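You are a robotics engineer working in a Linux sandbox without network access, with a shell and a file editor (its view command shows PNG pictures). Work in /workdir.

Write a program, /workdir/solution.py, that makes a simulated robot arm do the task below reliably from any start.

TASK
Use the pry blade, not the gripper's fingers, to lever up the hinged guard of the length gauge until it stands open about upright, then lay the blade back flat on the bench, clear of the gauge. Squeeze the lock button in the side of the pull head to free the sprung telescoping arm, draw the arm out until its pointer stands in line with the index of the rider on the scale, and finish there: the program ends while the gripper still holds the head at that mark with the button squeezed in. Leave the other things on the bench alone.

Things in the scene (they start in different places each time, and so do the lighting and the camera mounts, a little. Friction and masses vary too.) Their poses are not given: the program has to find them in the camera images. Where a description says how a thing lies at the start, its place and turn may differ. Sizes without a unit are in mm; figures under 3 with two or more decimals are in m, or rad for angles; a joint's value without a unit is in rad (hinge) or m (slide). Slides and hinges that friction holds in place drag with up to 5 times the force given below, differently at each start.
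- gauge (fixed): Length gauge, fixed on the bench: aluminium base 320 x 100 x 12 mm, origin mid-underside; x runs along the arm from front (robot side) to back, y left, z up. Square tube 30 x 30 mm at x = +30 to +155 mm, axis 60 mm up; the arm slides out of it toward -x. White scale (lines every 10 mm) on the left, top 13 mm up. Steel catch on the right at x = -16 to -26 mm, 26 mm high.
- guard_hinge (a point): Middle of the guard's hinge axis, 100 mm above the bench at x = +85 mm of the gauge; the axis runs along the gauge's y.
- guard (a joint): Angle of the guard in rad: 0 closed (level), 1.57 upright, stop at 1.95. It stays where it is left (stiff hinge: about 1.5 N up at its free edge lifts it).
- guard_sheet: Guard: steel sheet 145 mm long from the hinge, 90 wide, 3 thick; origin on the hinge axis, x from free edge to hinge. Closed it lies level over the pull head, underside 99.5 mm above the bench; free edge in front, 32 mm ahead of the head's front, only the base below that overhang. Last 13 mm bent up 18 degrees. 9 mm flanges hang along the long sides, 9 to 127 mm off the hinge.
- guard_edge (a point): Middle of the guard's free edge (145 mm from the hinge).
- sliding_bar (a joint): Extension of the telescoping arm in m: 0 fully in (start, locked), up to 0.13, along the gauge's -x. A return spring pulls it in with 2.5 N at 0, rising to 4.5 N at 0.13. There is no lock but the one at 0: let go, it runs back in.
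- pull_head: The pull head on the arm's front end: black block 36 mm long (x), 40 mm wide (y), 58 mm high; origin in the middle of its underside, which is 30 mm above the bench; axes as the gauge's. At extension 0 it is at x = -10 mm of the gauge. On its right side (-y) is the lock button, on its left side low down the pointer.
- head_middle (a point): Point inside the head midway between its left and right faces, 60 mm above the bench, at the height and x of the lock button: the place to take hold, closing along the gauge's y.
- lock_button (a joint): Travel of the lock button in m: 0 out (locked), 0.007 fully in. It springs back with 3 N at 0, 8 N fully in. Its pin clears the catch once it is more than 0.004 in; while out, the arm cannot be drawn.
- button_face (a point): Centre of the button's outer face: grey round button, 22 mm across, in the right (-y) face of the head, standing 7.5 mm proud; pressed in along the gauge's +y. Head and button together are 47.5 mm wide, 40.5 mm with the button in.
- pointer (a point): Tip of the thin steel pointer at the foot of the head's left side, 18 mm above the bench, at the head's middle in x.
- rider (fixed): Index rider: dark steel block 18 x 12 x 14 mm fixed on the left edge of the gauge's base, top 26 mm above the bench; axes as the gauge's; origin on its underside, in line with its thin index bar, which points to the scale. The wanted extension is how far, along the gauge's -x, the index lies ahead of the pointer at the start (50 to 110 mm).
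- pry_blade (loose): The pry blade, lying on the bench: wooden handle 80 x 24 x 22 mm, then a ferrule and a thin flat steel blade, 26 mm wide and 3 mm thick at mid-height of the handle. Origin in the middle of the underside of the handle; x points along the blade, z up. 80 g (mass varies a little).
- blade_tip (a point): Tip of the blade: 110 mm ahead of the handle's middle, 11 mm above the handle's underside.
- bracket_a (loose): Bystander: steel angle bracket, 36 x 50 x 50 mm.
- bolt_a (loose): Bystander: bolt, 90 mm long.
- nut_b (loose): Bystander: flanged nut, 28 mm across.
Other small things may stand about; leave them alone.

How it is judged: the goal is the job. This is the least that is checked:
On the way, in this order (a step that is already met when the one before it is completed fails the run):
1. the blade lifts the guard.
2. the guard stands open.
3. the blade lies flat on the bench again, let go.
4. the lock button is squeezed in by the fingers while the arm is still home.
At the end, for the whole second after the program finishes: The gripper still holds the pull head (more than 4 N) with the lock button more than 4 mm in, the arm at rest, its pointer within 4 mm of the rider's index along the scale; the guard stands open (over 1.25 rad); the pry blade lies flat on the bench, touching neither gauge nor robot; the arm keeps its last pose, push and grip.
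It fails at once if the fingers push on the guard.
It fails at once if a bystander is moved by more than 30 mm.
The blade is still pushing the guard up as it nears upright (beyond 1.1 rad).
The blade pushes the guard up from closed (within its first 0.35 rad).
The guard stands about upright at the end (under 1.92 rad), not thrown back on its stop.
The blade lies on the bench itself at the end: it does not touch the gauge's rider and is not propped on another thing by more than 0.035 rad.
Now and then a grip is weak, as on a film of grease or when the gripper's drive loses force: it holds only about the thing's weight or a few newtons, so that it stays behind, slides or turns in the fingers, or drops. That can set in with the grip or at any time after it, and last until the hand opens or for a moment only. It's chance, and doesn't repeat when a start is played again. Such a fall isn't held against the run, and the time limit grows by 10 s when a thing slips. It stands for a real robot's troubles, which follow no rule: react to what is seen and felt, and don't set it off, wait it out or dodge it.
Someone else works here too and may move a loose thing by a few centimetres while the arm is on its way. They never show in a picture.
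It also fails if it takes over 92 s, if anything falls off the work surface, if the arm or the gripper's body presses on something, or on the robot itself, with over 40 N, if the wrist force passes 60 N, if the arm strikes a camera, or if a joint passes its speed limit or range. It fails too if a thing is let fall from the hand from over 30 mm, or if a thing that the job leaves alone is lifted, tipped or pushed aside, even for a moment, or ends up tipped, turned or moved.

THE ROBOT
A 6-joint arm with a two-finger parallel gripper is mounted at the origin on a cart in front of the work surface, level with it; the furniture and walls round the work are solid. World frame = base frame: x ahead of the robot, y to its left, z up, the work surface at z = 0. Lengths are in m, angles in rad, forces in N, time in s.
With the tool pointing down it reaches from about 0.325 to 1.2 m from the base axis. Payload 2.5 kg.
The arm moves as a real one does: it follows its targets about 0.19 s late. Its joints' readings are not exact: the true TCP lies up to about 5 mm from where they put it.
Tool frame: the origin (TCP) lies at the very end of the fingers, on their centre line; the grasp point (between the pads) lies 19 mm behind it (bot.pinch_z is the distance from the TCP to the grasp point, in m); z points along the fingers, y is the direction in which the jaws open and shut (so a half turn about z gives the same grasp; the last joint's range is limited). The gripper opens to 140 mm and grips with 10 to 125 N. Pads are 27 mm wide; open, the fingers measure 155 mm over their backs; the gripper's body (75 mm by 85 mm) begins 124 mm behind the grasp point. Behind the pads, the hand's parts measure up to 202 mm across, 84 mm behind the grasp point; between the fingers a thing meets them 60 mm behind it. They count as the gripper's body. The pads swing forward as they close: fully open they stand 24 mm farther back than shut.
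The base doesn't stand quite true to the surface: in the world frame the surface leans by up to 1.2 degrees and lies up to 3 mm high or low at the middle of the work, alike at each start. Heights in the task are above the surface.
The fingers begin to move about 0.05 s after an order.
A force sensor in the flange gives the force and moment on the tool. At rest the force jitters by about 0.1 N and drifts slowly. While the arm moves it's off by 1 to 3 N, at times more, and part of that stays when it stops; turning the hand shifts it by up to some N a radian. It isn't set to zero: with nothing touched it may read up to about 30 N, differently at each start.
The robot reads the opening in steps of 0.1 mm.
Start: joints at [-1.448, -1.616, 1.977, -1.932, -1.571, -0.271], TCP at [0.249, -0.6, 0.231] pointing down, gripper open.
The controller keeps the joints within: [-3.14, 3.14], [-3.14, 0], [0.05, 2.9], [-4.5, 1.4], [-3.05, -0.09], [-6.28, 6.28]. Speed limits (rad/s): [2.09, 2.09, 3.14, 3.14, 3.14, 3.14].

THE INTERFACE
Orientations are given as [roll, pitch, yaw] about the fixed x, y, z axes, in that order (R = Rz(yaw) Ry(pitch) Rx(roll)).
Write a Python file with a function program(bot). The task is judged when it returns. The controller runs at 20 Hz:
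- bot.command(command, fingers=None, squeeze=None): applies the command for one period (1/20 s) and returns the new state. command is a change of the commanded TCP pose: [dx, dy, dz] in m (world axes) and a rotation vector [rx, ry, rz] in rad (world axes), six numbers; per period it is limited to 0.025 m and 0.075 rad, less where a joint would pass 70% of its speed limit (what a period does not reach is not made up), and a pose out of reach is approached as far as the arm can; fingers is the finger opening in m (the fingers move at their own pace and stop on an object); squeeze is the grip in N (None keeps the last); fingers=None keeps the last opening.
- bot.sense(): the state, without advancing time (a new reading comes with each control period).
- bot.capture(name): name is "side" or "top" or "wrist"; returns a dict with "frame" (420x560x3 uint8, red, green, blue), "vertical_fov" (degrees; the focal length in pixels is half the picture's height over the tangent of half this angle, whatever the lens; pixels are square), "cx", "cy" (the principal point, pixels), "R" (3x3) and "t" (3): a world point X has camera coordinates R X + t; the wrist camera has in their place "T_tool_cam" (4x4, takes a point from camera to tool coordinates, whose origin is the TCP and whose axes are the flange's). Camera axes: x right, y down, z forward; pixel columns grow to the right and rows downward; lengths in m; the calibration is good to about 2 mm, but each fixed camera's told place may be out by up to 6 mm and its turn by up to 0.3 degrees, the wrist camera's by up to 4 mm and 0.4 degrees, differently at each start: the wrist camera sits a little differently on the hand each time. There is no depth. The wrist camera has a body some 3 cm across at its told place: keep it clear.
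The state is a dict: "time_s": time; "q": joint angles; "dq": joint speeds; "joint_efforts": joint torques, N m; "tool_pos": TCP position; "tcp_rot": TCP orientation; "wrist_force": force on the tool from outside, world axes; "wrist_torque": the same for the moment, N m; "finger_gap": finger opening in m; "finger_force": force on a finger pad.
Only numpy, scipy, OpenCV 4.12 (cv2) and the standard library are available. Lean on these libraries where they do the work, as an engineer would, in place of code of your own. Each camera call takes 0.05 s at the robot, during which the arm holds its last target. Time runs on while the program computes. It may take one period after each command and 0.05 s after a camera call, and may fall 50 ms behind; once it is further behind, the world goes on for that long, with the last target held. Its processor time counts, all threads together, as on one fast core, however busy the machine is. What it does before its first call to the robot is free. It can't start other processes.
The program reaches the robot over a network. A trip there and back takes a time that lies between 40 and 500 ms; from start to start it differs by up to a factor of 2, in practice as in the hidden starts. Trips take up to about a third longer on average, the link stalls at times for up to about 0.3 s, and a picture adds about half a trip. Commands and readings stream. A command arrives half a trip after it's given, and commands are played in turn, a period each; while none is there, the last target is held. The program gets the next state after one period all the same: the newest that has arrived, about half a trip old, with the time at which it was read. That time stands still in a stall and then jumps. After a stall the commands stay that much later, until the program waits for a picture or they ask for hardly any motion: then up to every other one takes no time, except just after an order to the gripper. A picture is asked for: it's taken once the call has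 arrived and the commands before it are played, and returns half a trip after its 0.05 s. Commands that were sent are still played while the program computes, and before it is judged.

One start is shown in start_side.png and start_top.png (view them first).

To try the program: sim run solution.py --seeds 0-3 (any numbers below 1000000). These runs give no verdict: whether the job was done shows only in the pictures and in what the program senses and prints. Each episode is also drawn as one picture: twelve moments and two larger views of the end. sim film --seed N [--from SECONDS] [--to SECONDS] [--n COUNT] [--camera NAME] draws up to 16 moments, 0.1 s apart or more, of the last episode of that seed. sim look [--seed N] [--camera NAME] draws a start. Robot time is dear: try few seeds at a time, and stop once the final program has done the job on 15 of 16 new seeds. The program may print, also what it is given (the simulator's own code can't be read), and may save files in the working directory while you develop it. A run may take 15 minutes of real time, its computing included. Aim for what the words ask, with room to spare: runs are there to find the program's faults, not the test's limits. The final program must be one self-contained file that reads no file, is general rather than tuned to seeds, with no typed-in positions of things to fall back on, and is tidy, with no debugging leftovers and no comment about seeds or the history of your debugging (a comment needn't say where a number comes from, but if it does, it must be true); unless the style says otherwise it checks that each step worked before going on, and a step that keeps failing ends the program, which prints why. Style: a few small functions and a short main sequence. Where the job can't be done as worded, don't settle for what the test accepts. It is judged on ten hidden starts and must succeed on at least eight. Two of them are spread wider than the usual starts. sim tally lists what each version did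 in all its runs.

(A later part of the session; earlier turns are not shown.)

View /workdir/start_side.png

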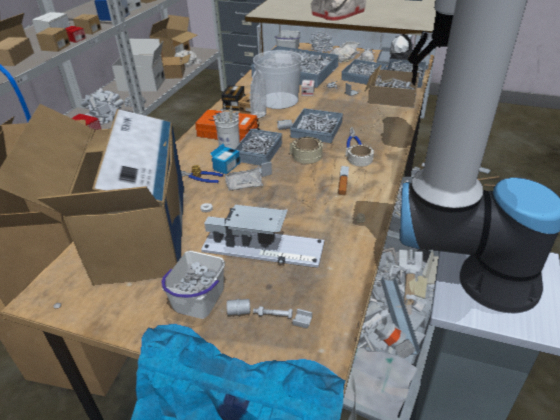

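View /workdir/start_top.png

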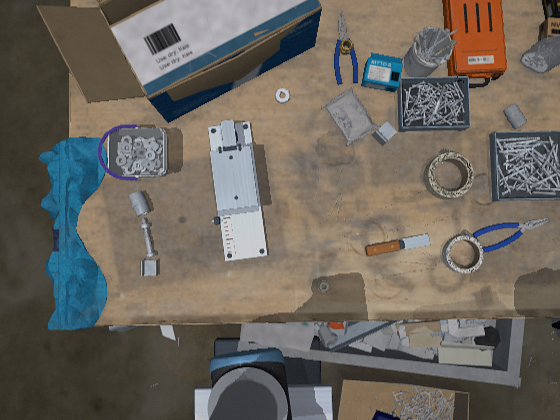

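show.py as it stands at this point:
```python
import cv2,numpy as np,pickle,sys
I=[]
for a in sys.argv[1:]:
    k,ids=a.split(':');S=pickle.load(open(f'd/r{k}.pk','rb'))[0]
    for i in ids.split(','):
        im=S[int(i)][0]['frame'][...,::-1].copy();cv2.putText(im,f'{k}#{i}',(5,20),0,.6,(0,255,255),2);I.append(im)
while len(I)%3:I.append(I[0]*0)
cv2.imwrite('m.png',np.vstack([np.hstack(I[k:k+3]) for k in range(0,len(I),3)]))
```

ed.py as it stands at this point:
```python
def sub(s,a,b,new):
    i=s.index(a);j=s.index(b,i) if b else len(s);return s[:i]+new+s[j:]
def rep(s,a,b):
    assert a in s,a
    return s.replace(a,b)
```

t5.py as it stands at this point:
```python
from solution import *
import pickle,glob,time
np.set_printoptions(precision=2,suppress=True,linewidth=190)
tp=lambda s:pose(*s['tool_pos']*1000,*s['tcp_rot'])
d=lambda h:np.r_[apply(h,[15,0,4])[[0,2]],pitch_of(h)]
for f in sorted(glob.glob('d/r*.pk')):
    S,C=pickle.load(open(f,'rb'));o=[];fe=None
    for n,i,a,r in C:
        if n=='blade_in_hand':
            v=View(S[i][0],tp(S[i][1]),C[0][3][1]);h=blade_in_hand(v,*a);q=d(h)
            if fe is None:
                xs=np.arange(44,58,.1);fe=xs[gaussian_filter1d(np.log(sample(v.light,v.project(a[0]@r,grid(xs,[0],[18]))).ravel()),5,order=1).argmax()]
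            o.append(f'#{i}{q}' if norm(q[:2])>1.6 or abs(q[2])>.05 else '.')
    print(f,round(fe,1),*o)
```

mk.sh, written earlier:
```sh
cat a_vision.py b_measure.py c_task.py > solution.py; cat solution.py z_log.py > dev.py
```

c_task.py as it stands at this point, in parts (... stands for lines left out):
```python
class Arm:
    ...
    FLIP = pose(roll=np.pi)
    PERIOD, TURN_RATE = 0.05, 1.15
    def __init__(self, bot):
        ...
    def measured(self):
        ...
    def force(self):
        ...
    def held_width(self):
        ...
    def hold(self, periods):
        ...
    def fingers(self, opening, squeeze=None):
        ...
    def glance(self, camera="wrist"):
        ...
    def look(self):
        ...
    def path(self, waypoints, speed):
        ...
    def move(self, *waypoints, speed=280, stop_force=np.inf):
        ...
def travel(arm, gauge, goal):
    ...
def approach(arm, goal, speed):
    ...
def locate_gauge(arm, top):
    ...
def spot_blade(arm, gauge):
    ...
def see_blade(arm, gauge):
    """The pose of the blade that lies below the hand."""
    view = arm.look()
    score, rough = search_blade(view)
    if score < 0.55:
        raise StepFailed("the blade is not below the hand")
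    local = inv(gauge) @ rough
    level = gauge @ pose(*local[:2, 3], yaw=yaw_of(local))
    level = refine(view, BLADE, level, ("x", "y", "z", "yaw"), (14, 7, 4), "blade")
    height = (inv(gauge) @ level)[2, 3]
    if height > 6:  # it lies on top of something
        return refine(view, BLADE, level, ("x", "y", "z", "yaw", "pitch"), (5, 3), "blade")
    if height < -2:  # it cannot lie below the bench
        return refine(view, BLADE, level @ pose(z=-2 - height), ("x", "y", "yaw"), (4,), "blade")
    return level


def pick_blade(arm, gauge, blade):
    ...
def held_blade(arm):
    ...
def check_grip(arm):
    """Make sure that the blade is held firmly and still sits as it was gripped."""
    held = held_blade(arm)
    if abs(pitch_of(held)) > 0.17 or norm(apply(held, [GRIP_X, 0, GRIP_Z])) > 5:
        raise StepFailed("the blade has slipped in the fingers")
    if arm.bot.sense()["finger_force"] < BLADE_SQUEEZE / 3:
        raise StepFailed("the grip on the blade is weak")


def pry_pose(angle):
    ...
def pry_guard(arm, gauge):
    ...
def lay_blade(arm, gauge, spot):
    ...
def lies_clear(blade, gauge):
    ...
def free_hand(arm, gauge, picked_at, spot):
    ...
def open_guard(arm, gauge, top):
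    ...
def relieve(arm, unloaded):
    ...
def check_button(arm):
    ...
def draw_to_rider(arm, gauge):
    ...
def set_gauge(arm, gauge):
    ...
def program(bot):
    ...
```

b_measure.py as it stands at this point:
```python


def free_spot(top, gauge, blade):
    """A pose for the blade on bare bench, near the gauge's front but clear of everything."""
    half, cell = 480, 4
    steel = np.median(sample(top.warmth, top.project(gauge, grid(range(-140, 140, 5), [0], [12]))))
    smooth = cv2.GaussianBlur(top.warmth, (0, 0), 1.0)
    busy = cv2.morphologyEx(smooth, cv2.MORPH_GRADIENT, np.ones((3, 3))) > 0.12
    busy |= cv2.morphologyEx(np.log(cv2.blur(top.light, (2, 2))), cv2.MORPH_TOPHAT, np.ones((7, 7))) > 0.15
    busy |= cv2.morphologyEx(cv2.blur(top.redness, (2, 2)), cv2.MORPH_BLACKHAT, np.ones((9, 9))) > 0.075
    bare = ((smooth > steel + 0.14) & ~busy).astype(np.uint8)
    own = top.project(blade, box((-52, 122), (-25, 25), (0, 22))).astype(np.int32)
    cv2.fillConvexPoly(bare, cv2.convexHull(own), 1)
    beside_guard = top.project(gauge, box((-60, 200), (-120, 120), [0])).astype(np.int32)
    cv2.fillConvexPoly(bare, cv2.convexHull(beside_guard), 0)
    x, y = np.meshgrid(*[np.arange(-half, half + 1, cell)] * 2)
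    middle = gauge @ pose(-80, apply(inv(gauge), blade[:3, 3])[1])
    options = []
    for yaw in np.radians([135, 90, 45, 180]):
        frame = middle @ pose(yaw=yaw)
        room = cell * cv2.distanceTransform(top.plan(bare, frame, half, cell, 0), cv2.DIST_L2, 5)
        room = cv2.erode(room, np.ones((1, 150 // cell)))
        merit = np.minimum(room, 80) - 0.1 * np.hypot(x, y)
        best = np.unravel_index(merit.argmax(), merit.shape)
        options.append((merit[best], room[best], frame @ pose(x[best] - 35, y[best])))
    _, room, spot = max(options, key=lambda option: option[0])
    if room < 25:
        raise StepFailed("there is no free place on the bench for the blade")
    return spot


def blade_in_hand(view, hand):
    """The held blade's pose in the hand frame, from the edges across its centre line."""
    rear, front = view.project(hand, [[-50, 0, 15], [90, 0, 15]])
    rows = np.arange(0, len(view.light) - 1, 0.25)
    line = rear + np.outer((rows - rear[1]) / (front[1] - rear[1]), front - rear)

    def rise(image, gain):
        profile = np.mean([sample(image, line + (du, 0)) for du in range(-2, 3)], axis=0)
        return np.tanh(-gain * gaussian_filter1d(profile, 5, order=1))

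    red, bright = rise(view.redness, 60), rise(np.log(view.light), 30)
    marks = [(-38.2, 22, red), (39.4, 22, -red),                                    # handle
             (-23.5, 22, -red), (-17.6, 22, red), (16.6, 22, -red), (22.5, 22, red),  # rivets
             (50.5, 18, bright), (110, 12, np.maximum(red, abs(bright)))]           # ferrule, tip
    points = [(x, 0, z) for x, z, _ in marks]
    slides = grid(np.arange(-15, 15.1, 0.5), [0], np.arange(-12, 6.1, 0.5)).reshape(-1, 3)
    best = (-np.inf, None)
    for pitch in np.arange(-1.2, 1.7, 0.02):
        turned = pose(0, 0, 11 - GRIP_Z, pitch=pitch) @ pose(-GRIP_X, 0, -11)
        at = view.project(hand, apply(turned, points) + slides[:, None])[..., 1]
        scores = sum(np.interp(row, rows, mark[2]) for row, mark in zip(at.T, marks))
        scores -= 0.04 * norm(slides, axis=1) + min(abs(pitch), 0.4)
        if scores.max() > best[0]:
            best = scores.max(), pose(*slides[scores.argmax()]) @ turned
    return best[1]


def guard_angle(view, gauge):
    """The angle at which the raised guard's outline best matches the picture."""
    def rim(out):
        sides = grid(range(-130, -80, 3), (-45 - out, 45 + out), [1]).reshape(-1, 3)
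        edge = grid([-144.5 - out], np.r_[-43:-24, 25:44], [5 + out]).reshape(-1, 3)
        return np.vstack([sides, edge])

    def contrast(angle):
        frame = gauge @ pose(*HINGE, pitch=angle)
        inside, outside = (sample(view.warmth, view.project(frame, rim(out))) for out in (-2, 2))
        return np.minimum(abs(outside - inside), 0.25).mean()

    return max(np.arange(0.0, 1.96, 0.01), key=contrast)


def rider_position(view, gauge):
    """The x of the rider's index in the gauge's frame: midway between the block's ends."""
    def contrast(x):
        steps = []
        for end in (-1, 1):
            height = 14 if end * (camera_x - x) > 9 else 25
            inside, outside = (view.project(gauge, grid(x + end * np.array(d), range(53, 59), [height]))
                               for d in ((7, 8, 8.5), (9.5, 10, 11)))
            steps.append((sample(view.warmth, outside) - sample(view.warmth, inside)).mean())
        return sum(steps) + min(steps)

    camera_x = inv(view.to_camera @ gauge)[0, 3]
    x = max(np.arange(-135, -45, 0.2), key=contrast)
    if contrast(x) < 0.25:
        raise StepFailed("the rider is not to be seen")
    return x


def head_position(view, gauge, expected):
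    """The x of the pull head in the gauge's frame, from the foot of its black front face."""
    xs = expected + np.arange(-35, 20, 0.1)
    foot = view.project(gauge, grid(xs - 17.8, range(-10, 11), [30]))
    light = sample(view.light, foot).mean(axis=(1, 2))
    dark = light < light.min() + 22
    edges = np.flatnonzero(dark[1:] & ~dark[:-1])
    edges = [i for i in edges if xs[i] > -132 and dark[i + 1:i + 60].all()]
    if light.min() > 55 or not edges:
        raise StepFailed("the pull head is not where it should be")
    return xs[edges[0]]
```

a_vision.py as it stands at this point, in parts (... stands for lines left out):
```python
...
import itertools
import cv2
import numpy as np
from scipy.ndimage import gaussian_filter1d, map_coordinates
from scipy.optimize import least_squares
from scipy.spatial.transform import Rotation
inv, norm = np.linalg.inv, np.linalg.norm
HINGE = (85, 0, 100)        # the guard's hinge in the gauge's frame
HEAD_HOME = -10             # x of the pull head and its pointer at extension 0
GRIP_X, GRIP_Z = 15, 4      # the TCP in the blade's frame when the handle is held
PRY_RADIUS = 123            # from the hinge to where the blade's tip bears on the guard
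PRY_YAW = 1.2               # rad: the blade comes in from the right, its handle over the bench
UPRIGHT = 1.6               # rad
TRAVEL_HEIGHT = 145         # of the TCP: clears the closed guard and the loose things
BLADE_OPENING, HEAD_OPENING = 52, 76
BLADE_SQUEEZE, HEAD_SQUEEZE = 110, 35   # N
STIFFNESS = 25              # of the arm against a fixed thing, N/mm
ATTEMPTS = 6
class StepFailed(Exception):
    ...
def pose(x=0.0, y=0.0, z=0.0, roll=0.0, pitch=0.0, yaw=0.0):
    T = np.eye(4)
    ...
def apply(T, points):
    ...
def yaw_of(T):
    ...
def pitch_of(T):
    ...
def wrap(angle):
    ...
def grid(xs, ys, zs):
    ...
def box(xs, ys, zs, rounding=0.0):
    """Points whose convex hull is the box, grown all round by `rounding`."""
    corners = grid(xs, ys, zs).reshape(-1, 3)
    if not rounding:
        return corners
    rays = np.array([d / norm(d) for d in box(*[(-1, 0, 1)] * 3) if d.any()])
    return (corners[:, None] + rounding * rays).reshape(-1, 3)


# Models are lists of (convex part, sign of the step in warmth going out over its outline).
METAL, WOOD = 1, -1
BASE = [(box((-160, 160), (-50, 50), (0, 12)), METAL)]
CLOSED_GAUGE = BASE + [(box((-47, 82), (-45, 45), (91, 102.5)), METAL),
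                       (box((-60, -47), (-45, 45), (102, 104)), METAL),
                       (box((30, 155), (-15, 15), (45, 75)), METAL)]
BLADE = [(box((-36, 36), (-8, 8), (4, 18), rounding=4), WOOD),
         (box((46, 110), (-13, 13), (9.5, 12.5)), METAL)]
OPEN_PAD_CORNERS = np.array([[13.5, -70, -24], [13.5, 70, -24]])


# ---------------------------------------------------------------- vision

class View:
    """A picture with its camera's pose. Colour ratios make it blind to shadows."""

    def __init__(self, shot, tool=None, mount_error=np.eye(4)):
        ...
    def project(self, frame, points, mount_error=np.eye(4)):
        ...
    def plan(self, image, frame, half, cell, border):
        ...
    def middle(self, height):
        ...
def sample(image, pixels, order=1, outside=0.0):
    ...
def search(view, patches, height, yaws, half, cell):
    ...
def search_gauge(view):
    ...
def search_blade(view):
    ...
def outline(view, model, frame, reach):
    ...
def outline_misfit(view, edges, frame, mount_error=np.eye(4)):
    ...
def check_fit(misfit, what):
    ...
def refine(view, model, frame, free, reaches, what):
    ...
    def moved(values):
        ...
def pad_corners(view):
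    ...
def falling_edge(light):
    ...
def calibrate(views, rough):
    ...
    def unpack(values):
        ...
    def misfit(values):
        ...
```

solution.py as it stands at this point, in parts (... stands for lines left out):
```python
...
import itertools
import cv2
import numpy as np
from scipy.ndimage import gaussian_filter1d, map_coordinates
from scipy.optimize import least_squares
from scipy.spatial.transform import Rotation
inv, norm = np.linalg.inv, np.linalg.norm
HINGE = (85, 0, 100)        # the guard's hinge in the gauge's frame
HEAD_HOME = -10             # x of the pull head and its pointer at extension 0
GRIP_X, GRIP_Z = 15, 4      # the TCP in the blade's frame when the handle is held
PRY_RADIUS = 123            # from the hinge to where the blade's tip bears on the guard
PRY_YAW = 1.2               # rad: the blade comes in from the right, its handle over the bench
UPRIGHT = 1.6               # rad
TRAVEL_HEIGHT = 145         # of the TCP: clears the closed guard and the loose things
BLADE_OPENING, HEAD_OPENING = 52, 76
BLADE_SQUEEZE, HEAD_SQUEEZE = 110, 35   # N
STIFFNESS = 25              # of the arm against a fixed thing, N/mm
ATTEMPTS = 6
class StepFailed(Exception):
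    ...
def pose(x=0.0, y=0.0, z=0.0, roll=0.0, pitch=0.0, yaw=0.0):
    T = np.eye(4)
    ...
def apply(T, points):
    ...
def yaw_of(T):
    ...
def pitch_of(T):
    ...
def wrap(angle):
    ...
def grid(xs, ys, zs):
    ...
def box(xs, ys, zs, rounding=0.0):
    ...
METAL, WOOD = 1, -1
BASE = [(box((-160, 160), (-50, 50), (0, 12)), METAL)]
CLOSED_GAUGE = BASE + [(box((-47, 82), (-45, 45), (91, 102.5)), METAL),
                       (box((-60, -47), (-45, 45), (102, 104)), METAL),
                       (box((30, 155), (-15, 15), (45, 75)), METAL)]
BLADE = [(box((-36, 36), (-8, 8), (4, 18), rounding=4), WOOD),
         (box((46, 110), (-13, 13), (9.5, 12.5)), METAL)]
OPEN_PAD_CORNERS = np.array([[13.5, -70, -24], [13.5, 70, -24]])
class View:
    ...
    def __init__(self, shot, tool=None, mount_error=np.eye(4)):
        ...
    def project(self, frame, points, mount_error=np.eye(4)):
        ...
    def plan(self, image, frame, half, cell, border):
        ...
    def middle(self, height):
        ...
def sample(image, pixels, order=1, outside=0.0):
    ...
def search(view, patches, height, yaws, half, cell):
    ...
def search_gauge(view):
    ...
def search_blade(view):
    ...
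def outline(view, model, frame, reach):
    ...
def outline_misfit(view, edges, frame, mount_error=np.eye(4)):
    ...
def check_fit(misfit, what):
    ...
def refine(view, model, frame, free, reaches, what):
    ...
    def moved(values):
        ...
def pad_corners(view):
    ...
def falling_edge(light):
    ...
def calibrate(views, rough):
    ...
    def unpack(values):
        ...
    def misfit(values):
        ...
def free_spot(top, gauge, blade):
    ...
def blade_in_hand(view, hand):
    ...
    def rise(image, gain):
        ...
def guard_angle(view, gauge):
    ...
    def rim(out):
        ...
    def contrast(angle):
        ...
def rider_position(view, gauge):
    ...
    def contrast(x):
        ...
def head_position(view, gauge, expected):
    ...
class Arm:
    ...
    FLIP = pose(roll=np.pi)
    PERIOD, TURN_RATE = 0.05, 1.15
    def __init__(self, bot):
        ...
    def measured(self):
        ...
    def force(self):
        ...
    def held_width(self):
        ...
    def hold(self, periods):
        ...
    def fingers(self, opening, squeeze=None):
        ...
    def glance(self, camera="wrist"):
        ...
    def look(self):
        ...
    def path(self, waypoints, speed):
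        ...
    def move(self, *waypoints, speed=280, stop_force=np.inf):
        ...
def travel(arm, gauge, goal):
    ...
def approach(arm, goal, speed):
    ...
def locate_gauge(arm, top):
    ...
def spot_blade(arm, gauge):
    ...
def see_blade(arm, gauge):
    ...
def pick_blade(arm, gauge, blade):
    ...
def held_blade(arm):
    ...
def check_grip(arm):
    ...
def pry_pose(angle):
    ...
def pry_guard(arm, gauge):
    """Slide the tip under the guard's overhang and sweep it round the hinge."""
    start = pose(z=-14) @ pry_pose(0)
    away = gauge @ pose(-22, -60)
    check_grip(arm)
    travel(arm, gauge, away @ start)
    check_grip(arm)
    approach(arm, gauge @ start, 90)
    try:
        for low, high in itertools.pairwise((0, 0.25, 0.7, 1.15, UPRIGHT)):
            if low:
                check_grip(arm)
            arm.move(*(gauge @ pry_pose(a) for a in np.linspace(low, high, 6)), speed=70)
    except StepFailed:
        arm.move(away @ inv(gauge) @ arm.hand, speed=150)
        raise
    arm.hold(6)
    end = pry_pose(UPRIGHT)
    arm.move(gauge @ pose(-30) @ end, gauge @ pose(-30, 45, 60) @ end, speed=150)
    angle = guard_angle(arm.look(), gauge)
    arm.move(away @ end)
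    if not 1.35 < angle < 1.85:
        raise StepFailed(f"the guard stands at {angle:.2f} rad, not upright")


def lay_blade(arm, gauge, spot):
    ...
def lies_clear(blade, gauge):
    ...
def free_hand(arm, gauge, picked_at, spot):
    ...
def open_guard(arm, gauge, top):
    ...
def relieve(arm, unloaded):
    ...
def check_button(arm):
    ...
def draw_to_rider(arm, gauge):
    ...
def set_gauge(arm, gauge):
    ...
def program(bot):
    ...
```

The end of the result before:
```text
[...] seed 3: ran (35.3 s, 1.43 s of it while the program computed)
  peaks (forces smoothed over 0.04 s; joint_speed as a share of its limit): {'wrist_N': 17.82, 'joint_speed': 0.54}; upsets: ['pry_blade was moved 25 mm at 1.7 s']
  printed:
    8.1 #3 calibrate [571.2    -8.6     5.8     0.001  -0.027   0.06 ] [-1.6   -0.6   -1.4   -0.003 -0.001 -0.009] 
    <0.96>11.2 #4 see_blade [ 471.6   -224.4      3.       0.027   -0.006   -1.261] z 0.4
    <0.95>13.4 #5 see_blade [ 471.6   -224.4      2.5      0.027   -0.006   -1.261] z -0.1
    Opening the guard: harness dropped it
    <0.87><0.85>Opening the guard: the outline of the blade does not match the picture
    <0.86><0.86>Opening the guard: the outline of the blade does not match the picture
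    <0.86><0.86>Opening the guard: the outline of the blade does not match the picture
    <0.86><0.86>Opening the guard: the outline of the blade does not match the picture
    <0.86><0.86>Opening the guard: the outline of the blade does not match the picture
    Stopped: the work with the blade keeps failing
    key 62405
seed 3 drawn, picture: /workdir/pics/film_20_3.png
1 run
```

```bash
cd /workdir; python3 show.py 62405:7,8,10; cat > t6.py <<'E'
from solution import *
import solution,pickle
np.set_printoptions(precision=2,suppress=True,linewidth=190)
tp=lambda s:pose(*s['tool_pos']*1000,*s['tcp_rot'])
S,C=pickle.load(open('d/r62405.pk','rb'));G,M=C[0][3]
solution.check_fit=lambda m,w:print(len(m),(abs(m)<1.2).sum())
for i in (8,10):
  v=View(S[i][0],tp(S[i][1]),M);L=inv(G)@search_blade(v)[1]
  for mod in (BLADE,BLADE[:1]):
    B=refine(v,mod,G@pose(*L[:2,3],yaw=yaw_of(L)),("x","y","z","yaw"),(14,7,4),'');print((inv(G)@B)[:3,3],yaw_of(B))
E
python3 t6.py
```

View /workdir/m.png

```text
89 32
[ -92.39 -181.67  -30.96] -1.0715197474646108
68 63
[ -90.65 -187.08  -19.2 ] -1.1666353421582611
88 30
[ -92.73 -181.33  -31.44] -1.0662704329146482
68 64
[ -90.98 -186.73  -20.41] -1.1634129922228906
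```

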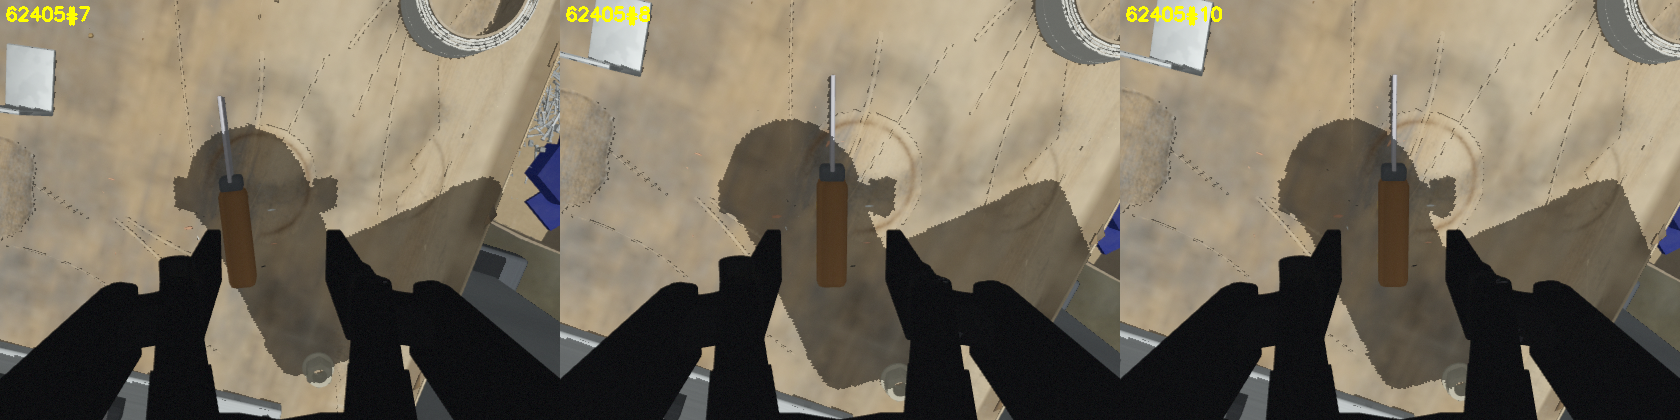

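```bash
cd /workdir; python3 - <<'E'
from ed import *
s=open('c_task.py').read()
s=rep(s,'''    level = refine(view, BLADE, level, ("x", "y", "z", "yaw"), (14, 7, 4), "blade")
''','''    model = BLADE
    try:
        level = refine(view, model, level, ("x", "y", "z", "yaw"), (14, 7, 4), "blade")
    except StepFailed:
        model = HANDLE  # the steel is hidden or seen edge-on
        level = refine(view, model, level, ("x", "y", "z", "yaw"), (14, 7, 4), "blade")
''')
s=s.replace("return refine(view, BLADE,","return refine(view, model,")
s=rep(s,"GRIP_Z])) > 5:","GRIP_Z]) / (5, 5, 8)) > 1:")
s=rep(s,"abs(pitch_of(held)) > 0.17","abs(pitch_of(held)) > 0.15")
open('c_task.py','w').write(s)
s=open('b_measure.py').read()
s=rep(s,"0.04 * norm","0.07 * norm")
open('b_measure.py','w').write(s)
s=open('a_vision.py').read()
s=sub(s,"BLADE = [","OPEN_PAD",'''HANDLE = [(box((-36, 36), (-8, 8), (4, 18), rounding=4), WOOD)]
BLADE = HANDLE + [(box((46, 110), (-13, 13), (9.5, 12.5)), METAL)]
''')
open('a_vision.py','w').write(s)
E
sh mk.sh; python3 t5.py | grep '#'; (cat dev.py; tail -8 f_S.py) > x.py; mv x.py f_S.py; sim run f_S.py --seeds 3 | grep -v -e relieve -e free_spot
```

```text
d/r11504.pk 50.6 . . . . . #15[ 1.5 -5.5  0. ] #16[ 4.06 -2.48 -0.08] #20[ 4.14  0.   -0.02] #21[ 4.14  0.   -0.02] #25[ 1.14  1.5  -0.02] . #27[ 1.14  1.5  -0.02] . #29[ 1.14  1.5  -0.02] .
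d/r14422.pk 50.6 . . . #9[-8.9   1.06  0.68] #10[-9.07 -2.7   0.62] . . . . . . .
d/r40326.pk 50.6 . . . . #10[-0.64 -1.5   0.02] . .
d/r42598.pk 50.4 . . . . #11[-0.64 -1.5   0.02] . .
seed 3: ran (35.37 s, 1.54 s of it while the program computed)
  peaks (forces smoothed over 0.04 s; joint_speed as a share of its limit): {'wrist_N': 17.8, 'joint_speed': 0.54}; upsets: ['pry_blade was moved 25 mm at 1.8 s']
  printed:
    8.1 #3 calibrate [571.1    -8.6     5.8     0.     -0.028   0.06 ] [-1.5   -0.7   -1.4   -0.003 -0.001 -0.009] 
    <0.96>11.3 #4 see_blade [ 471.6   -224.5      2.9      0.027   -0.006   -1.261] z 0.3
    <0.95>13.6 #5 see_blade [ 471.6   -224.4      2.5      0.027   -0.006   -1.261] z -0.1
    Opening the guard: harness dropped it
    <0.87><0.86>Opening the guard: the outline of the blade does not match the picture
    <0.86><0.86>Opening the guard: the outline of the blade does not match the picture
    <0.86><0.86>Opening the guard: the outline of the blade does not match the picture
    <0.86><0.86>Opening the guard: the outline of the blade does not match the picture
    <0.86><0.85>Opening the guard: the outline of the blade does not match the picture
    Stopped: the work with the blade keeps failing
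    key 62405
seed 3 drawn, picture: /workdir/pics/film_21_3.png
1 run
Traceback (most recent call last):
  File "/workdir/t5.py", line 14, in <module>
    print(f,round(fe,1),*o)
            ~~~~~^^^^^^
TypeError: type NoneType doesn't define __round__ method
```

```bash
cd /workdir; python3 - <<'E'
from ed import *
s=open('c_task.py').read()
s=sub(s,"    model = BLADE\n","    height = (inv",'''    try:
        level = refine(view, BLADE, level, ("x", "y", "z", "yaw"), (14, 7, 4), "blade")
    except StepFailed:
        return refine(view, HANDLE_ON_EDGE, level, ("x", "y", "yaw"), (14, 7, 4), "blade")
''')
s=s.replace("return refine(view, model,","return refine(view, BLADE,").replace('"yaw"), (4,)','"yaw"), (8, 4)')
open('c_task.py','w').write(s)
s=open('a_vision.py').read()
s=sub(s,"HANDLE = [","OPEN_PAD",'''BLADE = [(box((-36, 36), (-8, 8), (4, 18), rounding=4), WOOD),
         (box((46, 110), (-13, 13), (9.5, 12.5)), METAL)]
HANDLE_ON_EDGE = [(box((-36, 36), (-7, 7), (4, 20), rounding=4), WOOD)]
''')
open('a_vision.py','w').write(s)
E
sh mk.sh; rm d/r62405.pk; python3 t5.py | grep '#'; (cat dev.py; tail -8 f_S.py) > x.py; mv x.py f_S.py; sim run f_S.py --seeds 3 | grep -v -e relieve -e free_spot
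```

```text
d/r11504.pk 50.6 . . . . . #15[ 1.5 -5.5  0. ] #16[ 4.06 -2.48 -0.08] #20[ 4.14  0.   -0.02] #21[ 4.14  0.   -0.02] #25[ 1.14  1.5  -0.02] . #27[ 1.14  1.5  -0.02] . #29[ 1.14  1.5  -0.02] .
d/r14422.pk 50.6 . . . #9[-8.9   1.06  0.68] #10[-9.07 -2.7   0.62] . . . . . . .
d/r40326.pk 50.6 . . . . #10[-0.64 -1.5   0.02] . .
d/r42598.pk 50.4 . . . . #11[-0.64 -1.5   0.02] . .
d/r67532.pk 50.6 #7[ -0.  -10.5   0. ] . . #18[11.98  5.07 -0.14]
d/r9651.pk 50.7 . . . . #14[1.  2.5 0. ] . #16[1.  2.5 0. ] #17[1.  2.5 0. ] #19[1.  2.5 0. ]
seed 3: ran (66.0 s, 1.98 s of it while the program computed)
  peaks (forces smoothed over 0.04 s; joint_speed as a share of its limit): {'wrist_N': 18.53, 'joint_speed': 0.54}; upsets: ['pry_blade was moved 25 mm at 1.7 s']
  printed:
    8.1 #3 calibrate [571.1    -8.6     5.8     0.     -0.027   0.06 ] [-1.5   -0.6   -1.4   -0.003 -0.001 -0.009] 
    <0.96>11.2 #4 see_blade [ 471.6   -224.4      3.       0.027   -0.006   -1.261] z 0.4
    <0.95>13.4 #5 see_blade [ 471.6   -224.3      2.6      0.027   -0.006   -1.261] z -0.0
    Opening the guard: harness dropped it
    <0.96><0.95>23.7 #8 see_blade [ 502.2   -234.4      3.7      0.027   -0.004   -1.352] z 0.2
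    <0.94>25.9 #9 see_blade [ 502.3   -234.6      3.7      0.027   -0.004   -1.352] z 0.2
    28.9 #11 blade_in_hand [-15.    0.   -4.5   0.    0.    0. ] gap 18.4 pinch 108 F [ 8.  -0.4 -1.3]
    32.8 #12 blade_in_hand [-15.   0.  -5.   0.   0.   0.] gap 18.4 pinch 108 F [ 4.2 -2.3  0.5]
    35.4 #13 blade_in_hand [-15.    0.   -4.5   0.    0.    0. ] gap 18.4 pinch 108 F [ 3.9 -1.8 -2.7]
    37.2 #14 blade_in_hand [-15.   0.  -5.   0.   0.   0.] gap 18.4 pinch 108 F [ 3.6 -1.7 -2.1]
    39.2 #15 blade_in_hand [-14.5   0.   -4.    0.    0.    0. ] gap 18.4 pinch 108 F [ 2.4 -1.8 -0.9]
    42.7 #16 guard_angle 1.59 
    43.5 #16 pry_guard  
    45.5 #17 blade_in_hand [-15.   0.  -5.   0.   0.   0.] gap 18.4 pinch 108 F [ 5.4 -2.6 -0.4]
    50.5 #18 lay_blade  
    <0.96>51.5 #19 see_blade [ 494.    -303.1      3.3     -0.02     0.019    2.423] z 0.2
    54.5 #20 rider_position -114.80 
    54.5 #20 head_position -9.40 gap 76.0 pinch 0 F [ 7.1 -4.   1.9]
    61.2 #25 head_position -24.22 gap 39.3 pinch 38 F [10.7 -0.7  0.1]
    64.6 #26 head_position -114.53 gap 39.3 pinch 38 F [12.  -0.5  2.2]
    key 62405
seed 3 drawn, picture: /workdir/pics/film_22_3.png
1 run
```

```bash
cd /workdir; sed -i 's/roll=1.2)/roll=1.3)/g; s/z=45,roll/z=42,roll/g' f_S.py; sim run f_S.py --seeds 3 | grep -v -e relieve -e free_spot
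```

```text
seed 3: ran (65.88 s, 2.04 s of it while the program computed)
  peaks (forces smoothed over 0.04 s; joint_speed as a share of its limit): {'wrist_N': 18.69, 'joint_speed': 0.56}; upsets: ['pry_blade was moved 25 mm at 1.7 s']
  printed:
    8.1 #3 calibrate [571.1    -8.6     5.8     0.001  -0.027   0.06 ] [-1.5   -0.7   -1.4   -0.003 -0.001 -0.009] 
    <0.96>11.4 #4 see_blade [ 471.6   -224.5      3.       0.027   -0.006   -1.261] z 0.4
    <0.95>13.5 #5 see_blade [ 471.7   -224.4      2.5      0.027   -0.006   -1.261] z -0.1
    Opening the guard: harness dropped it
    <0.96><0.96>23.8 #8 see_blade [ 471.4   -224.2      2.9      0.027   -0.006   -1.268] z 0.4
    <0.96>25.9 #9 see_blade [ 471.7   -224.5      2.8      0.027   -0.006   -1.269] z 0.2
    29.0 #11 blade_in_hand [-15.2    0.    -4.7    0.     0.02   0.  ] gap 18.4 pinch 108 F [ 8.3 -0.  -0.9]
    32.8 #12 blade_in_hand [-15.   0.  -5.   0.   0.   0.] gap 18.4 pinch 108 F [ 4.3 -1.8  0.9]
    35.4 #13 blade_in_hand [-14.5   0.   -3.5   0.    0.    0. ] gap 18.4 pinch 108 F [ 3.7 -2.  -2.7]
    37.2 #14 blade_in_hand [-14.5   0.   -3.5   0.    0.    0. ] gap 18.4 pinch 108 F [ 3.6 -1.7 -2.2]
    39.1 #15 blade_in_hand [-14.5   0.   -4.    0.    0.    0. ] gap 18.4 pinch 108 F [ 2.4 -1.7 -0.7]
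    42.7 #16 guard_angle 1.59 
    43.5 #16 pry_guard  
    45.5 #17 blade_in_hand [-15.   0.  -5.   0.   0.   0.] gap 18.4 pinch 108 F [ 5.7 -3.2 -0.2]
    50.5 #18 lay_blade  
    <0.96>51.5 #19 see_blade [ 493.9   -303.1      3.5     -0.02     0.019    2.423] z 0.4
    54.4 #20 rider_position -114.80 
    54.4 #20 head_position -9.40 gap 76.0 pinch 0 F [ 7.3 -3.5  1.8]
    61.2 #25 head_position -24.26 gap 39.3 pinch 38 F [10.4 -0.6 -0.1]
    64.5 #26 head_position -114.41 gap 39.3 pinch 38 F [12.1  0.3  1.7]
    key 62405
seed 3 drawn, picture: /workdir/pics/film_23_3.png
1 run
```

```bash
cd /workdir; cat dev.py - > f_S.py <<'E'
_n=[];_pick=pick_blade;_edge=[]
def pick_blade(*a):
    try: return _pick(*a)
    except StepFailed as e:
        if 'edge' in str(e): _edge.append(1)
        raise
def pry_guard(arm,gauge):
    if _edge or len(_n)>3: raise RuntimeError('test over')
    r,z=[(1.2,45),(1.1,35),(1.45,55),(1.2,42)][len(_n)];_n.append(1);h=arm.hand
    arm.move(h@pose(z=110));arm.move(h@pose(z=110,roll=r));arm.move(h@pose(z=z,roll=r));arm.hold(8);arm.fingers(34);arm.hold(5)
    arm.move(h@pose(z=z,roll=r)@pose(z=60),speed=450);arm.move(h@pose(z=130))
    raise StepFailed('harness dropped it')
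E
sim run f_S.py --seeds 3 | grep -v -e relieve -e free_spot
```

```text
seed 3: ran (69.19 s, 1.62 s of it while the program computed)
  peaks (forces smoothed over 0.04 s; joint_speed as a share of its limit): {'wrist_N': 17.72, 'joint_speed': 0.67}; upsets: ['pry_blade was moved 25 mm at 1.8 s']
  printed:
    8.1 #3 calibrate [571.1    -8.6     5.8     0.001  -0.028   0.06 ] [-1.5   -0.6   -1.4   -0.003 -0.001 -0.009] 
    <0.96>11.3 #4 see_blade [ 471.6   -224.4      3.       0.027   -0.006   -1.261] z 0.4
    <0.95>13.5 #5 see_blade [ 471.6   -224.4      2.6      0.027   -0.006   -1.261] z -0.0
    Opening the guard: harness dropped it
    <0.84><0.93>23.8 #8 see_blade [ 515.3   -210.4      4.3      0.027   -0.005   -1.313] z 0.5
    <0.93>25.9 #9 see_blade [ 515.4   -210.7      4.2      0.027   -0.005   -1.313] z 0.4
    Opening the guard: harness dropped it
    <0.96><0.96>36.0 #12 see_blade [ 542.8   -219.       4.6      0.027   -0.003   -1.365] z 0.1
    <0.94>38.1 #13 see_blade [ 543.    -219.3      4.7      0.027   -0.003   -1.365] z 0.2
    Opening the guard: harness dropped it
    <0.93><0.94>50.4 #16 see_blade [ 514.6   -219.       3.7      0.026   -0.009   -1.141] z -0.1
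    <0.95>52.5 #17 see_blade [ 514.7   -219.2      3.9      0.026   -0.009   -1.141] z 0.1
    Opening the guard: harness dropped it
    <0.94><0.95>62.9 #20 see_blade [ 579.7   -207.6      5.5      0.026   -0.009   -1.173] z -0.1
    <0.95>65.0 #21 see_blade [ 579.9   -207.8      5.6      0.026   -0.009   -1.173] z 0.0
    Traceback (most recent call last):
      File "/workdir/f_S.py", line 764, in program
        try: _program(B())
             ~~~~~~~~^^^^^
      File "/workdir/f_S.py", line 726, in program
        open_guard(arm, gauge, top)
        ~~~~~~~~~~^^^^^^^^^^^^^^^^^
      File "/workdir/f_S.py", line 643, in open_guard
        pry_guard(arm, gauge)
        ~~~~~~~~~^^^^^^^^^^^^
      File "/workdir/f_S.py", line 755, in w
        r=f(*a,**k);s=bot.sense()
      File "/workdir/f_S.py", line 776, in pry_guard
        if _edge or len(_n)>3: raise RuntimeError('test over')
                               ^^^^^^^^^^^^^^^^^^^^^^^^^^^^^^^
    RuntimeError: test over
    
    key 62405
seed 3 drawn, picture: /workdir/pics/film_24_3.png
1 run
```

```bash
cd /workdir; python3 - <<'E'
from ed import *
s=open('c_task.py').read()
s=rep(s,"< 1:\n            return\n","""< 1:
            print(f"Holding the pointer at {HEAD_HOME - head:.1f} mm, index at {HEAD_HOME - mark:.1f} mm")
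            return
""")
s=rep(s,'''not upright")
''','''not upright")
    print(f"The guard stands open at {angle:.2f} rad")
''')
open('c_task.py','w').write(s)
E
sh mk.sh; wc -l solution.py; sed -n '/^def travel/,$p' solution.py; sim run solution.py --seeds 100-105
```

```text
731 solution.py
def travel(arm, gauge, goal):
    """Go up, across and down to the goal, passing in front of the guard."""
    start, end = (inv(gauge) @ T for T in (arm.hand, goal))
    for T in start, end:
        T[2, 3] = max(T[2, 3], TRAVEL_HEIGHT)
    route = [start, end]
    line = np.linspace(start[:2, 3], end[:2, 3], 30)
    if norm(line[0] - line[-1]) > 150 and norm(line - HINGE[:2], axis=1).min() < 190:
        yaw = yaw_of(start) + wrap(yaw_of(end) - yaw_of(start)) / 2
        route.insert(1, pose(-110, line[:, 1].mean(), TRAVEL_HEIGHT, yaw=yaw))
    arm.move(*(gauge @ T for T in route), goal)


def approach(arm, goal, speed):
    """Move to the goal, and straight back if something is in the way."""
    start = arm.hand
    if not arm.move(goal, speed=speed, stop_force=12):
        arm.move(start)
        raise StepFailed("something is in the way of the hand")


# ---------------------------------------------------------------- the steps

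def locate_gauge(arm, top):
    score, rough = search_gauge(top)
    if score < 0.55:
        raise StepFailed("the gauge is not to be seen")
    views = []
    for x, y, z, yaw in ((-80, -50, 150, -1.3), (-30, 45, 200, -0.6), (-130, -20, 130, 0.4)):
        arm.move(rough @ pose(x, y, z, yaw=yaw))
        views.append(arm.look())
    gauge, arm.mount_error = calibrate(views, rough)
    return gauge


def spot_blade(arm, gauge):
    """The blade's rough pose, looking from here and then with the arm out of the way."""
    for camera, aside in (("wrist", False), ("top", False), ("top", True)):
        if aside:
            travel(arm, gauge, arm.home)
        score, rough = search_blade(arm.look() if camera == "wrist" else arm.glance(camera))
        if score > (0.6 if aside else 0.72):
            return rough
    raise StepFailed("the blade is not to be seen")


def see_blade(arm, gauge):
    """The pose of the blade that lies below the hand."""
    view = arm.look()
    score, rough = search_blade(view)
    if score < 0.55:
        raise StepFailed("the blade is not below the hand")
    local = inv(gauge) @ rough
    level = gauge @ pose(*local[:2, 3], yaw=yaw_of(local))
    try:
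        level = refine(view, BLADE, level, ("x", "y", "z", "yaw"), (14, 7, 4), "blade")
    except StepFailed:
        return refine(view, HANDLE_ON_EDGE, level, ("x", "y", "yaw"), (14, 7, 4), "blade")
    height = (inv(gauge) @ level)[2, 3]
    if height > 6:  # it lies on top of something
        return refine(view, BLADE, level, ("x", "y", "z", "yaw", "pitch"), (5, 3), "blade")
    if height < -2:  # it cannot lie below the bench
        return refine(view, BLADE, level @ pose(z=-2 - height), ("x", "y", "yaw"), (8, 4), "blade")
    return level


def pick_blade(arm, gauge, blade):
    """Close in on the blade, looking again on the way down, and grip its handle."""
    travel(arm, gauge, blade @ pose(GRIP_X, 0, 120))
    for _ in range(4):
        blade = see_blade(arm, gauge)
        arm.fingers(BLADE_OPENING)
        arm.hold(4)
        arm.move(blade @ pose(GRIP_X, 0, 100), blade @ pose(GRIP_X, 0, 34), speed=160)
        aimed, blade = blade, see_blade(arm, gauge)
        error = inv(aimed) @ blade
        if norm(error[:2, 3]) < 6 and abs(yaw_of(error)) < 0.15:
            break
        arm.move(arm.hand @ pose(z=70))
    else:
        raise StepFailed("the blade does not stay put")
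    approach(arm, blade @ pose(GRIP_X, 0, GRIP_Z), 50)
    arm.hold(3)
    arm.fingers(28, 20)
    arm.hold(3)
    arm.fingers(0, BLADE_SQUEEZE)
    arm.hold(6)
    arm.glance()
    if 20 < arm.held_width() < 22.8:  # across its 22 mm side, so it stands on edge: tip it over
        arm.fingers(BLADE_OPENING)
        arm.hold(6)
        arm.move(blade @ pose(GRIP_X, 0, 19), blade @ pose(GRIP_X, 30, 19), speed=30, stop_force=12)
        arm.move(arm.hand @ pose(z=70))
        raise StepFailed("the blade stood on its edge")
    arm.move(arm.hand @ pose(z=12), speed=60)
    return blade


def held_blade(arm):
    """The blade's pose in the hand frame."""
    view = arm.glance()
    if not arm.held_width():
        raise StepFailed("the blade is not in the fingers")
    return blade_in_hand(view, view.tool @ arm.FLIP)


def check_grip(arm):
    """Make sure that the blade is held firmly and still sits as it was gripped."""
    held = held_blade(arm)
    if abs(pitch_of(held)) > 0.15 or norm(apply(held, [GRIP_X, 0, GRIP_Z]) / (5, 5, 8)) > 1:
        raise StepFailed("the blade has slipped in the fingers")
    if arm.bot.sense()["finger_force"] < BLADE_SQUEEZE / 3:
        raise StepFailed("the grip on the blade is weak")


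def pry_pose(angle):
    """The hand in the gauge's frame when the level blade's leading corner bears on the guard."""
    contact = apply(pose(*HINGE, pitch=angle), [-PRY_RADIUS, -12, -0.5])
    return pose(*contact, yaw=PRY_YAW) @ pose(GRIP_X - 110, 13, GRIP_Z - 12.5)


def pry_guard(arm, gauge):
    """Slide the tip under the guard's overhang and sweep it round the hinge."""
    start = pose(z=-14) @ pry_pose(0)
    away = gauge @ pose(-22, -60)
    check_grip(arm)
    travel(arm, gauge, away @ start)
    check_grip(arm)
    approach(arm, gauge @ start, 90)
    try:
        for low, high in itertools.pairwise((0, 0.25, 0.7, 1.15, UPRIGHT)):
            if low:
                check_grip(arm)
            arm.move(*(gauge @ pry_pose(a) for a in np.linspace(low, high, 6)), speed=70)
    except StepFailed:
        arm.move(away @ inv(gauge) @ arm.hand, speed=150)
        raise
    arm.hold(6)
    end = pry_pose(UPRIGHT)
    arm.move(gauge @ pose(-30) @ end, gauge @ pose(-30, 45, 60) @ end, speed=150)
    angle = guard_angle(arm.look(), gauge)
    arm.move(away @ end)
    if not 1.35 < angle < 1.85:
        raise StepFailed(f"the guard stands at {angle:.2f} rad, not upright")
    print(f"The guard stands open at {angle:.2f} rad")


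def lay_blade(arm, gauge, spot):
    """Set the held blade down flat at the spot and let go."""
    travel(arm, gauge, spot @ pose(GRIP_X, 0, TRAVEL_HEIGHT))
    held = held_blade(arm)
    pitch = pitch_of(held)
    if abs(pitch) > 0.12:
        # Set the low end down and let the bench turn the blade back level about it.
        end = pose(110 if pitch > 0 else -40, 0, 10)
        grip = inv(held)[:3, 3]
        arc = [spot @ pose(*apply(end @ pose(z=5, pitch=a) @ inv(end), grip), pitch=-0.4 * a)
               for a in np.linspace(pitch, 0, 10)]
        arm.move(arc[0] @ pose(z=15), speed=160)
        arm.move(*arc, speed=60, stop_force=30)
    else:
        rest = spot @ pose(*inv(held)[:3, 3])
        arm.move(rest @ pose(z=3), speed=160)
        arm.look()
        arm.move(rest @ pose(z=-0.5), speed=2.5, stop_force=2.5)
    arm.fingers(BLADE_OPENING)
    arm.hold(8)
    arm.move(spot @ pose(GRIP_X, 0, 80), speed=160)


def lies_clear(blade, gauge):
    """Whether the blade lies flat on the bench, away from the gauge."""
    local = inv(gauge) @ blade
    x, y, _ = apply(local, np.linspace([-40, 0, 0], [110, 0, 0], 16)).T
    return local[2, 3] < 6 and abs(pitch_of(local)) < 0.1 and not ((abs(x) < 180) & (abs(y) < 85)).any()


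def free_hand(arm, gauge, picked_at, spot):
    """After trouble: put a barely lifted blade straight back, or lay a carried one down."""
    if arm.held_width():
        if norm(apply(inv(picked_at), arm.hand[:3, 3]) - (GRIP_X, 0, GRIP_Z)) < 20:
            sunk = GRIP_Z - inv(held_blade(arm))[2, 3]
            arm.move(picked_at @ pose(GRIP_X, 0, GRIP_Z + 2 + min(abs(sunk), 10)), speed=30)
        else:
            lay_blade(arm, gauge, spot)
    arm.fingers(BLADE_OPENING)
    arm.hold(4)


def open_guard(arm, gauge, top):
    """Pry the guard open and lay the blade down, taking the blade anew after any slip."""
    score, blade = search_blade(top)
    if score < 0.6:
        raise StepFailed("the blade is not to be seen")
    spot = free_spot(top, gauge, blade)
    is_open = False
    for attempt in range(ATTEMPTS):
        try:
            if attempt:
                free_hand(arm, gauge, blade, spot)
                blade = spot_blade(arm, gauge)
            blade = pick_blade(arm, gauge, blade)
            if not attempt:
                spot = spot @ pose(z=(inv(spot) @ blade)[2, 3])  # the bench's height, seen close up
            if not is_open:
                pry_guard(arm, gauge)
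                is_open = True
            lay_blade(arm, gauge, spot)
            if not lies_clear(see_blade(arm, gauge), gauge):
                raise StepFailed("the blade does not lie flat and clear of the gauge")
            return
        except StepFailed as trouble:
            print("Opening the guard:", trouble)
    raise StepFailed("the work with the blade keeps failing")


def relieve(arm, unloaded):
    """Shift the hand until it no longer loads the slide sideways; return the last picture."""
    for _ in range(4):
        arm.hold(2)
        view = arm.look()
        load = (arm.force() - unloaded) * (0, 1, 1)
        if norm(load) < 7:
            break
        arm.move(arm.hand @ pose(*np.clip(load / STIFFNESS, -1, 1)))
    return view


def check_button(arm):
    if not 38 < arm.held_width() < 42.5 or arm.bot.sense()["finger_force"] < 10:
        raise StepFailed("the head is not held with its button in")


def draw_to_rider(arm, gauge):
    """Grip the head across its button and draw it out until it is in line with the rider."""
    grip = pose(HEAD_HOME, -0.25, 60 - 1000 * arm.bot.pinch_z, yaw=np.pi)
    arm.fingers(HEAD_OPENING)
    travel(arm, gauge, gauge @ pose(z=70) @ grip)
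    view = arm.look()
    gauge = refine(view, BASE, gauge, ("y",), (6, 3), "gauge")
    mark = rider_position(view, gauge)
    head = head_position(view, gauge, HEAD_HOME)
    approach(arm, gauge @ pose(head - HEAD_HOME) @ grip, 70)
    arm.look()
    unloaded = arm.force()
    arm.fingers(50, 15)
    arm.hold(3)
    for squeeze in (15, HEAD_SQUEEZE):
        arm.fingers(0, squeeze)
        arm.hold(4)
        relieve(arm, unloaded)
    check_button(arm)
    slips = []
    for goal in (head - 15, mark, mark, mark):
        if not arm.move(arm.hand @ pose(head - goal), speed=40, stop_force=30):
            raise StepFailed("the arm is stuck")
        view = relieve(arm, unloaded)
        check_button(arm)
        hand = (inv(gauge) @ arm.measured())[0, 3]
        head = head_position(view, gauge, hand)
        slips.append(head - hand)
        if abs(slips[-1]) > 4:
            raise StepFailed("the head has slipped in the fingers")
        if abs(head - mark) < 1.2 and np.ptp(slips[-2:]) < 1:
            print(f"Holding the pointer at {HEAD_HOME - head:.1f} mm, index at {HEAD_HOME - mark:.1f} mm")
            return
    raise StepFailed("the pointer does not settle at the mark")


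def set_gauge(arm, gauge):
    """Draw the arm to the mark; after any trouble, ease it home and take hold anew."""
    for _ in range(ATTEMPTS):
        try:
            return draw_to_rider(arm, gauge)
        except StepFailed as trouble:
            print("Drawing the arm:", trouble)
        if arm.held_width() > 38:
            out = HEAD_HOME - (inv(gauge) @ arm.hand)[0, 3]
            arm.move(arm.hand @ pose(-max(out - 35, 0)), speed=80, stop_force=15)
        arm.fingers(HEAD_OPENING)
        arm.hold(10)
    raise StepFailed("the arm cannot be held at the mark")


def program(bot):
    arm = Arm(bot)
    try:
        top = arm.glance("top")
        gauge = locate_gauge(arm, top)
        open_guard(arm, gauge, top)
        set_gauge(arm, gauge)
    except StepFailed as trouble:
        print("Stopped:", trouble)
seed 100: ran (52.47 s, 1.73 s of it while the program computed)
  peaks (forces smoothed over 0.04 s; joint_speed as a share of its limit): {'wrist_N': 18.75, 'joint_speed': 0.42}
  printed:
    The guard stands open at 1.59 rad
    Holding the pointer at 51.7 mm, index at 51.8 mm
seed 101: ran (51.35 s, 1.78 s of it while the program computed)
  peaks (forces smoothed over 0.04 s; joint_speed as a share of its limit): {'wrist_N': 18.23, 'joint_speed': 0.42}
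  printed:
    The guard stands open at 1.60 rad
    Holding the pointer at 55.8 mm, index at 56.0 mm
seed 102: ran (56.99 s, 1.68 s of it while the program computed)
  peaks (forces smoothed over 0.04 s; joint_speed as a share of its limit): {'wrist_N': 16.08, 'joint_speed': 0.39}; upsets: ['pry_blade was moved 26 mm at 10.8 s']
  printed:
    The guard stands open at 1.59 rad
    Holding the pointer at 92.5 mm, index at 93.0 mm
seed 103: ran (54.93 s, 2.11 s of it while the program computed)
  peaks (forces smoothed over 0.04 s; joint_speed as a share of its limit): {'wrist_N': 13.26, 'joint_speed': 0.41}; upsets: ['pry_blade was moved 18 mm at 2.9 s']
  printed:
    The guard stands open at 1.59 rad
    Drawing the arm: the pull head is not where it should be
    Drawing the arm: the pull head is not where it should be
    Drawing the arm: the pull head is not where it should be
    Drawing the arm: the pull head is not where it should be
    Drawing the arm: the pull head is not where it should be
    Drawing the arm: the pull head is not where it should be
    Stopped: the arm cannot be held at the mark
seed 104: ran (47.6 s, 1.74 s of it while the program computed)
  peaks (forces smoothed over 0.04 s; joint_speed as a share of its limit): {'wrist_N': 19.95, 'joint_speed': 0.45}
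  printed:
    The guard stands open at 1.59 rad
    Holding the pointer at 56.1 mm, index at 56.2 mm
seed 105: ran (59.08 s, 2.38 s of it while the program computed)
  peaks (forces smoothed over 0.04 s; joint_speed as a share of its limit): {'wrist_N': 18.21, 'joint_speed': 0.44}; upsets: ['pry_blade was moved 29 mm at 1.8 s']
  printed:
    Opening the guard: the grip on the blade is weak
    The guard stands open at 1.61 rad
    Holding the pointer at 71.6 mm, index at 71.8 mm
seed 100 drawn, picture: /workdir/pics/film_30_100.png
seed 101 drawn, picture: /workdir/pics/film_30_101.png
seed 102 drawn, picture: /workdir/pics/film_30_102.png
seed 103 drawn, picture: /workdir/pics/film_30_103.png
seed 104 drawn, picture: /workdir/pics/film_30_104.png
seed 105 drawn, picture: /workdir/pics/film_30_105.png
6 run
```

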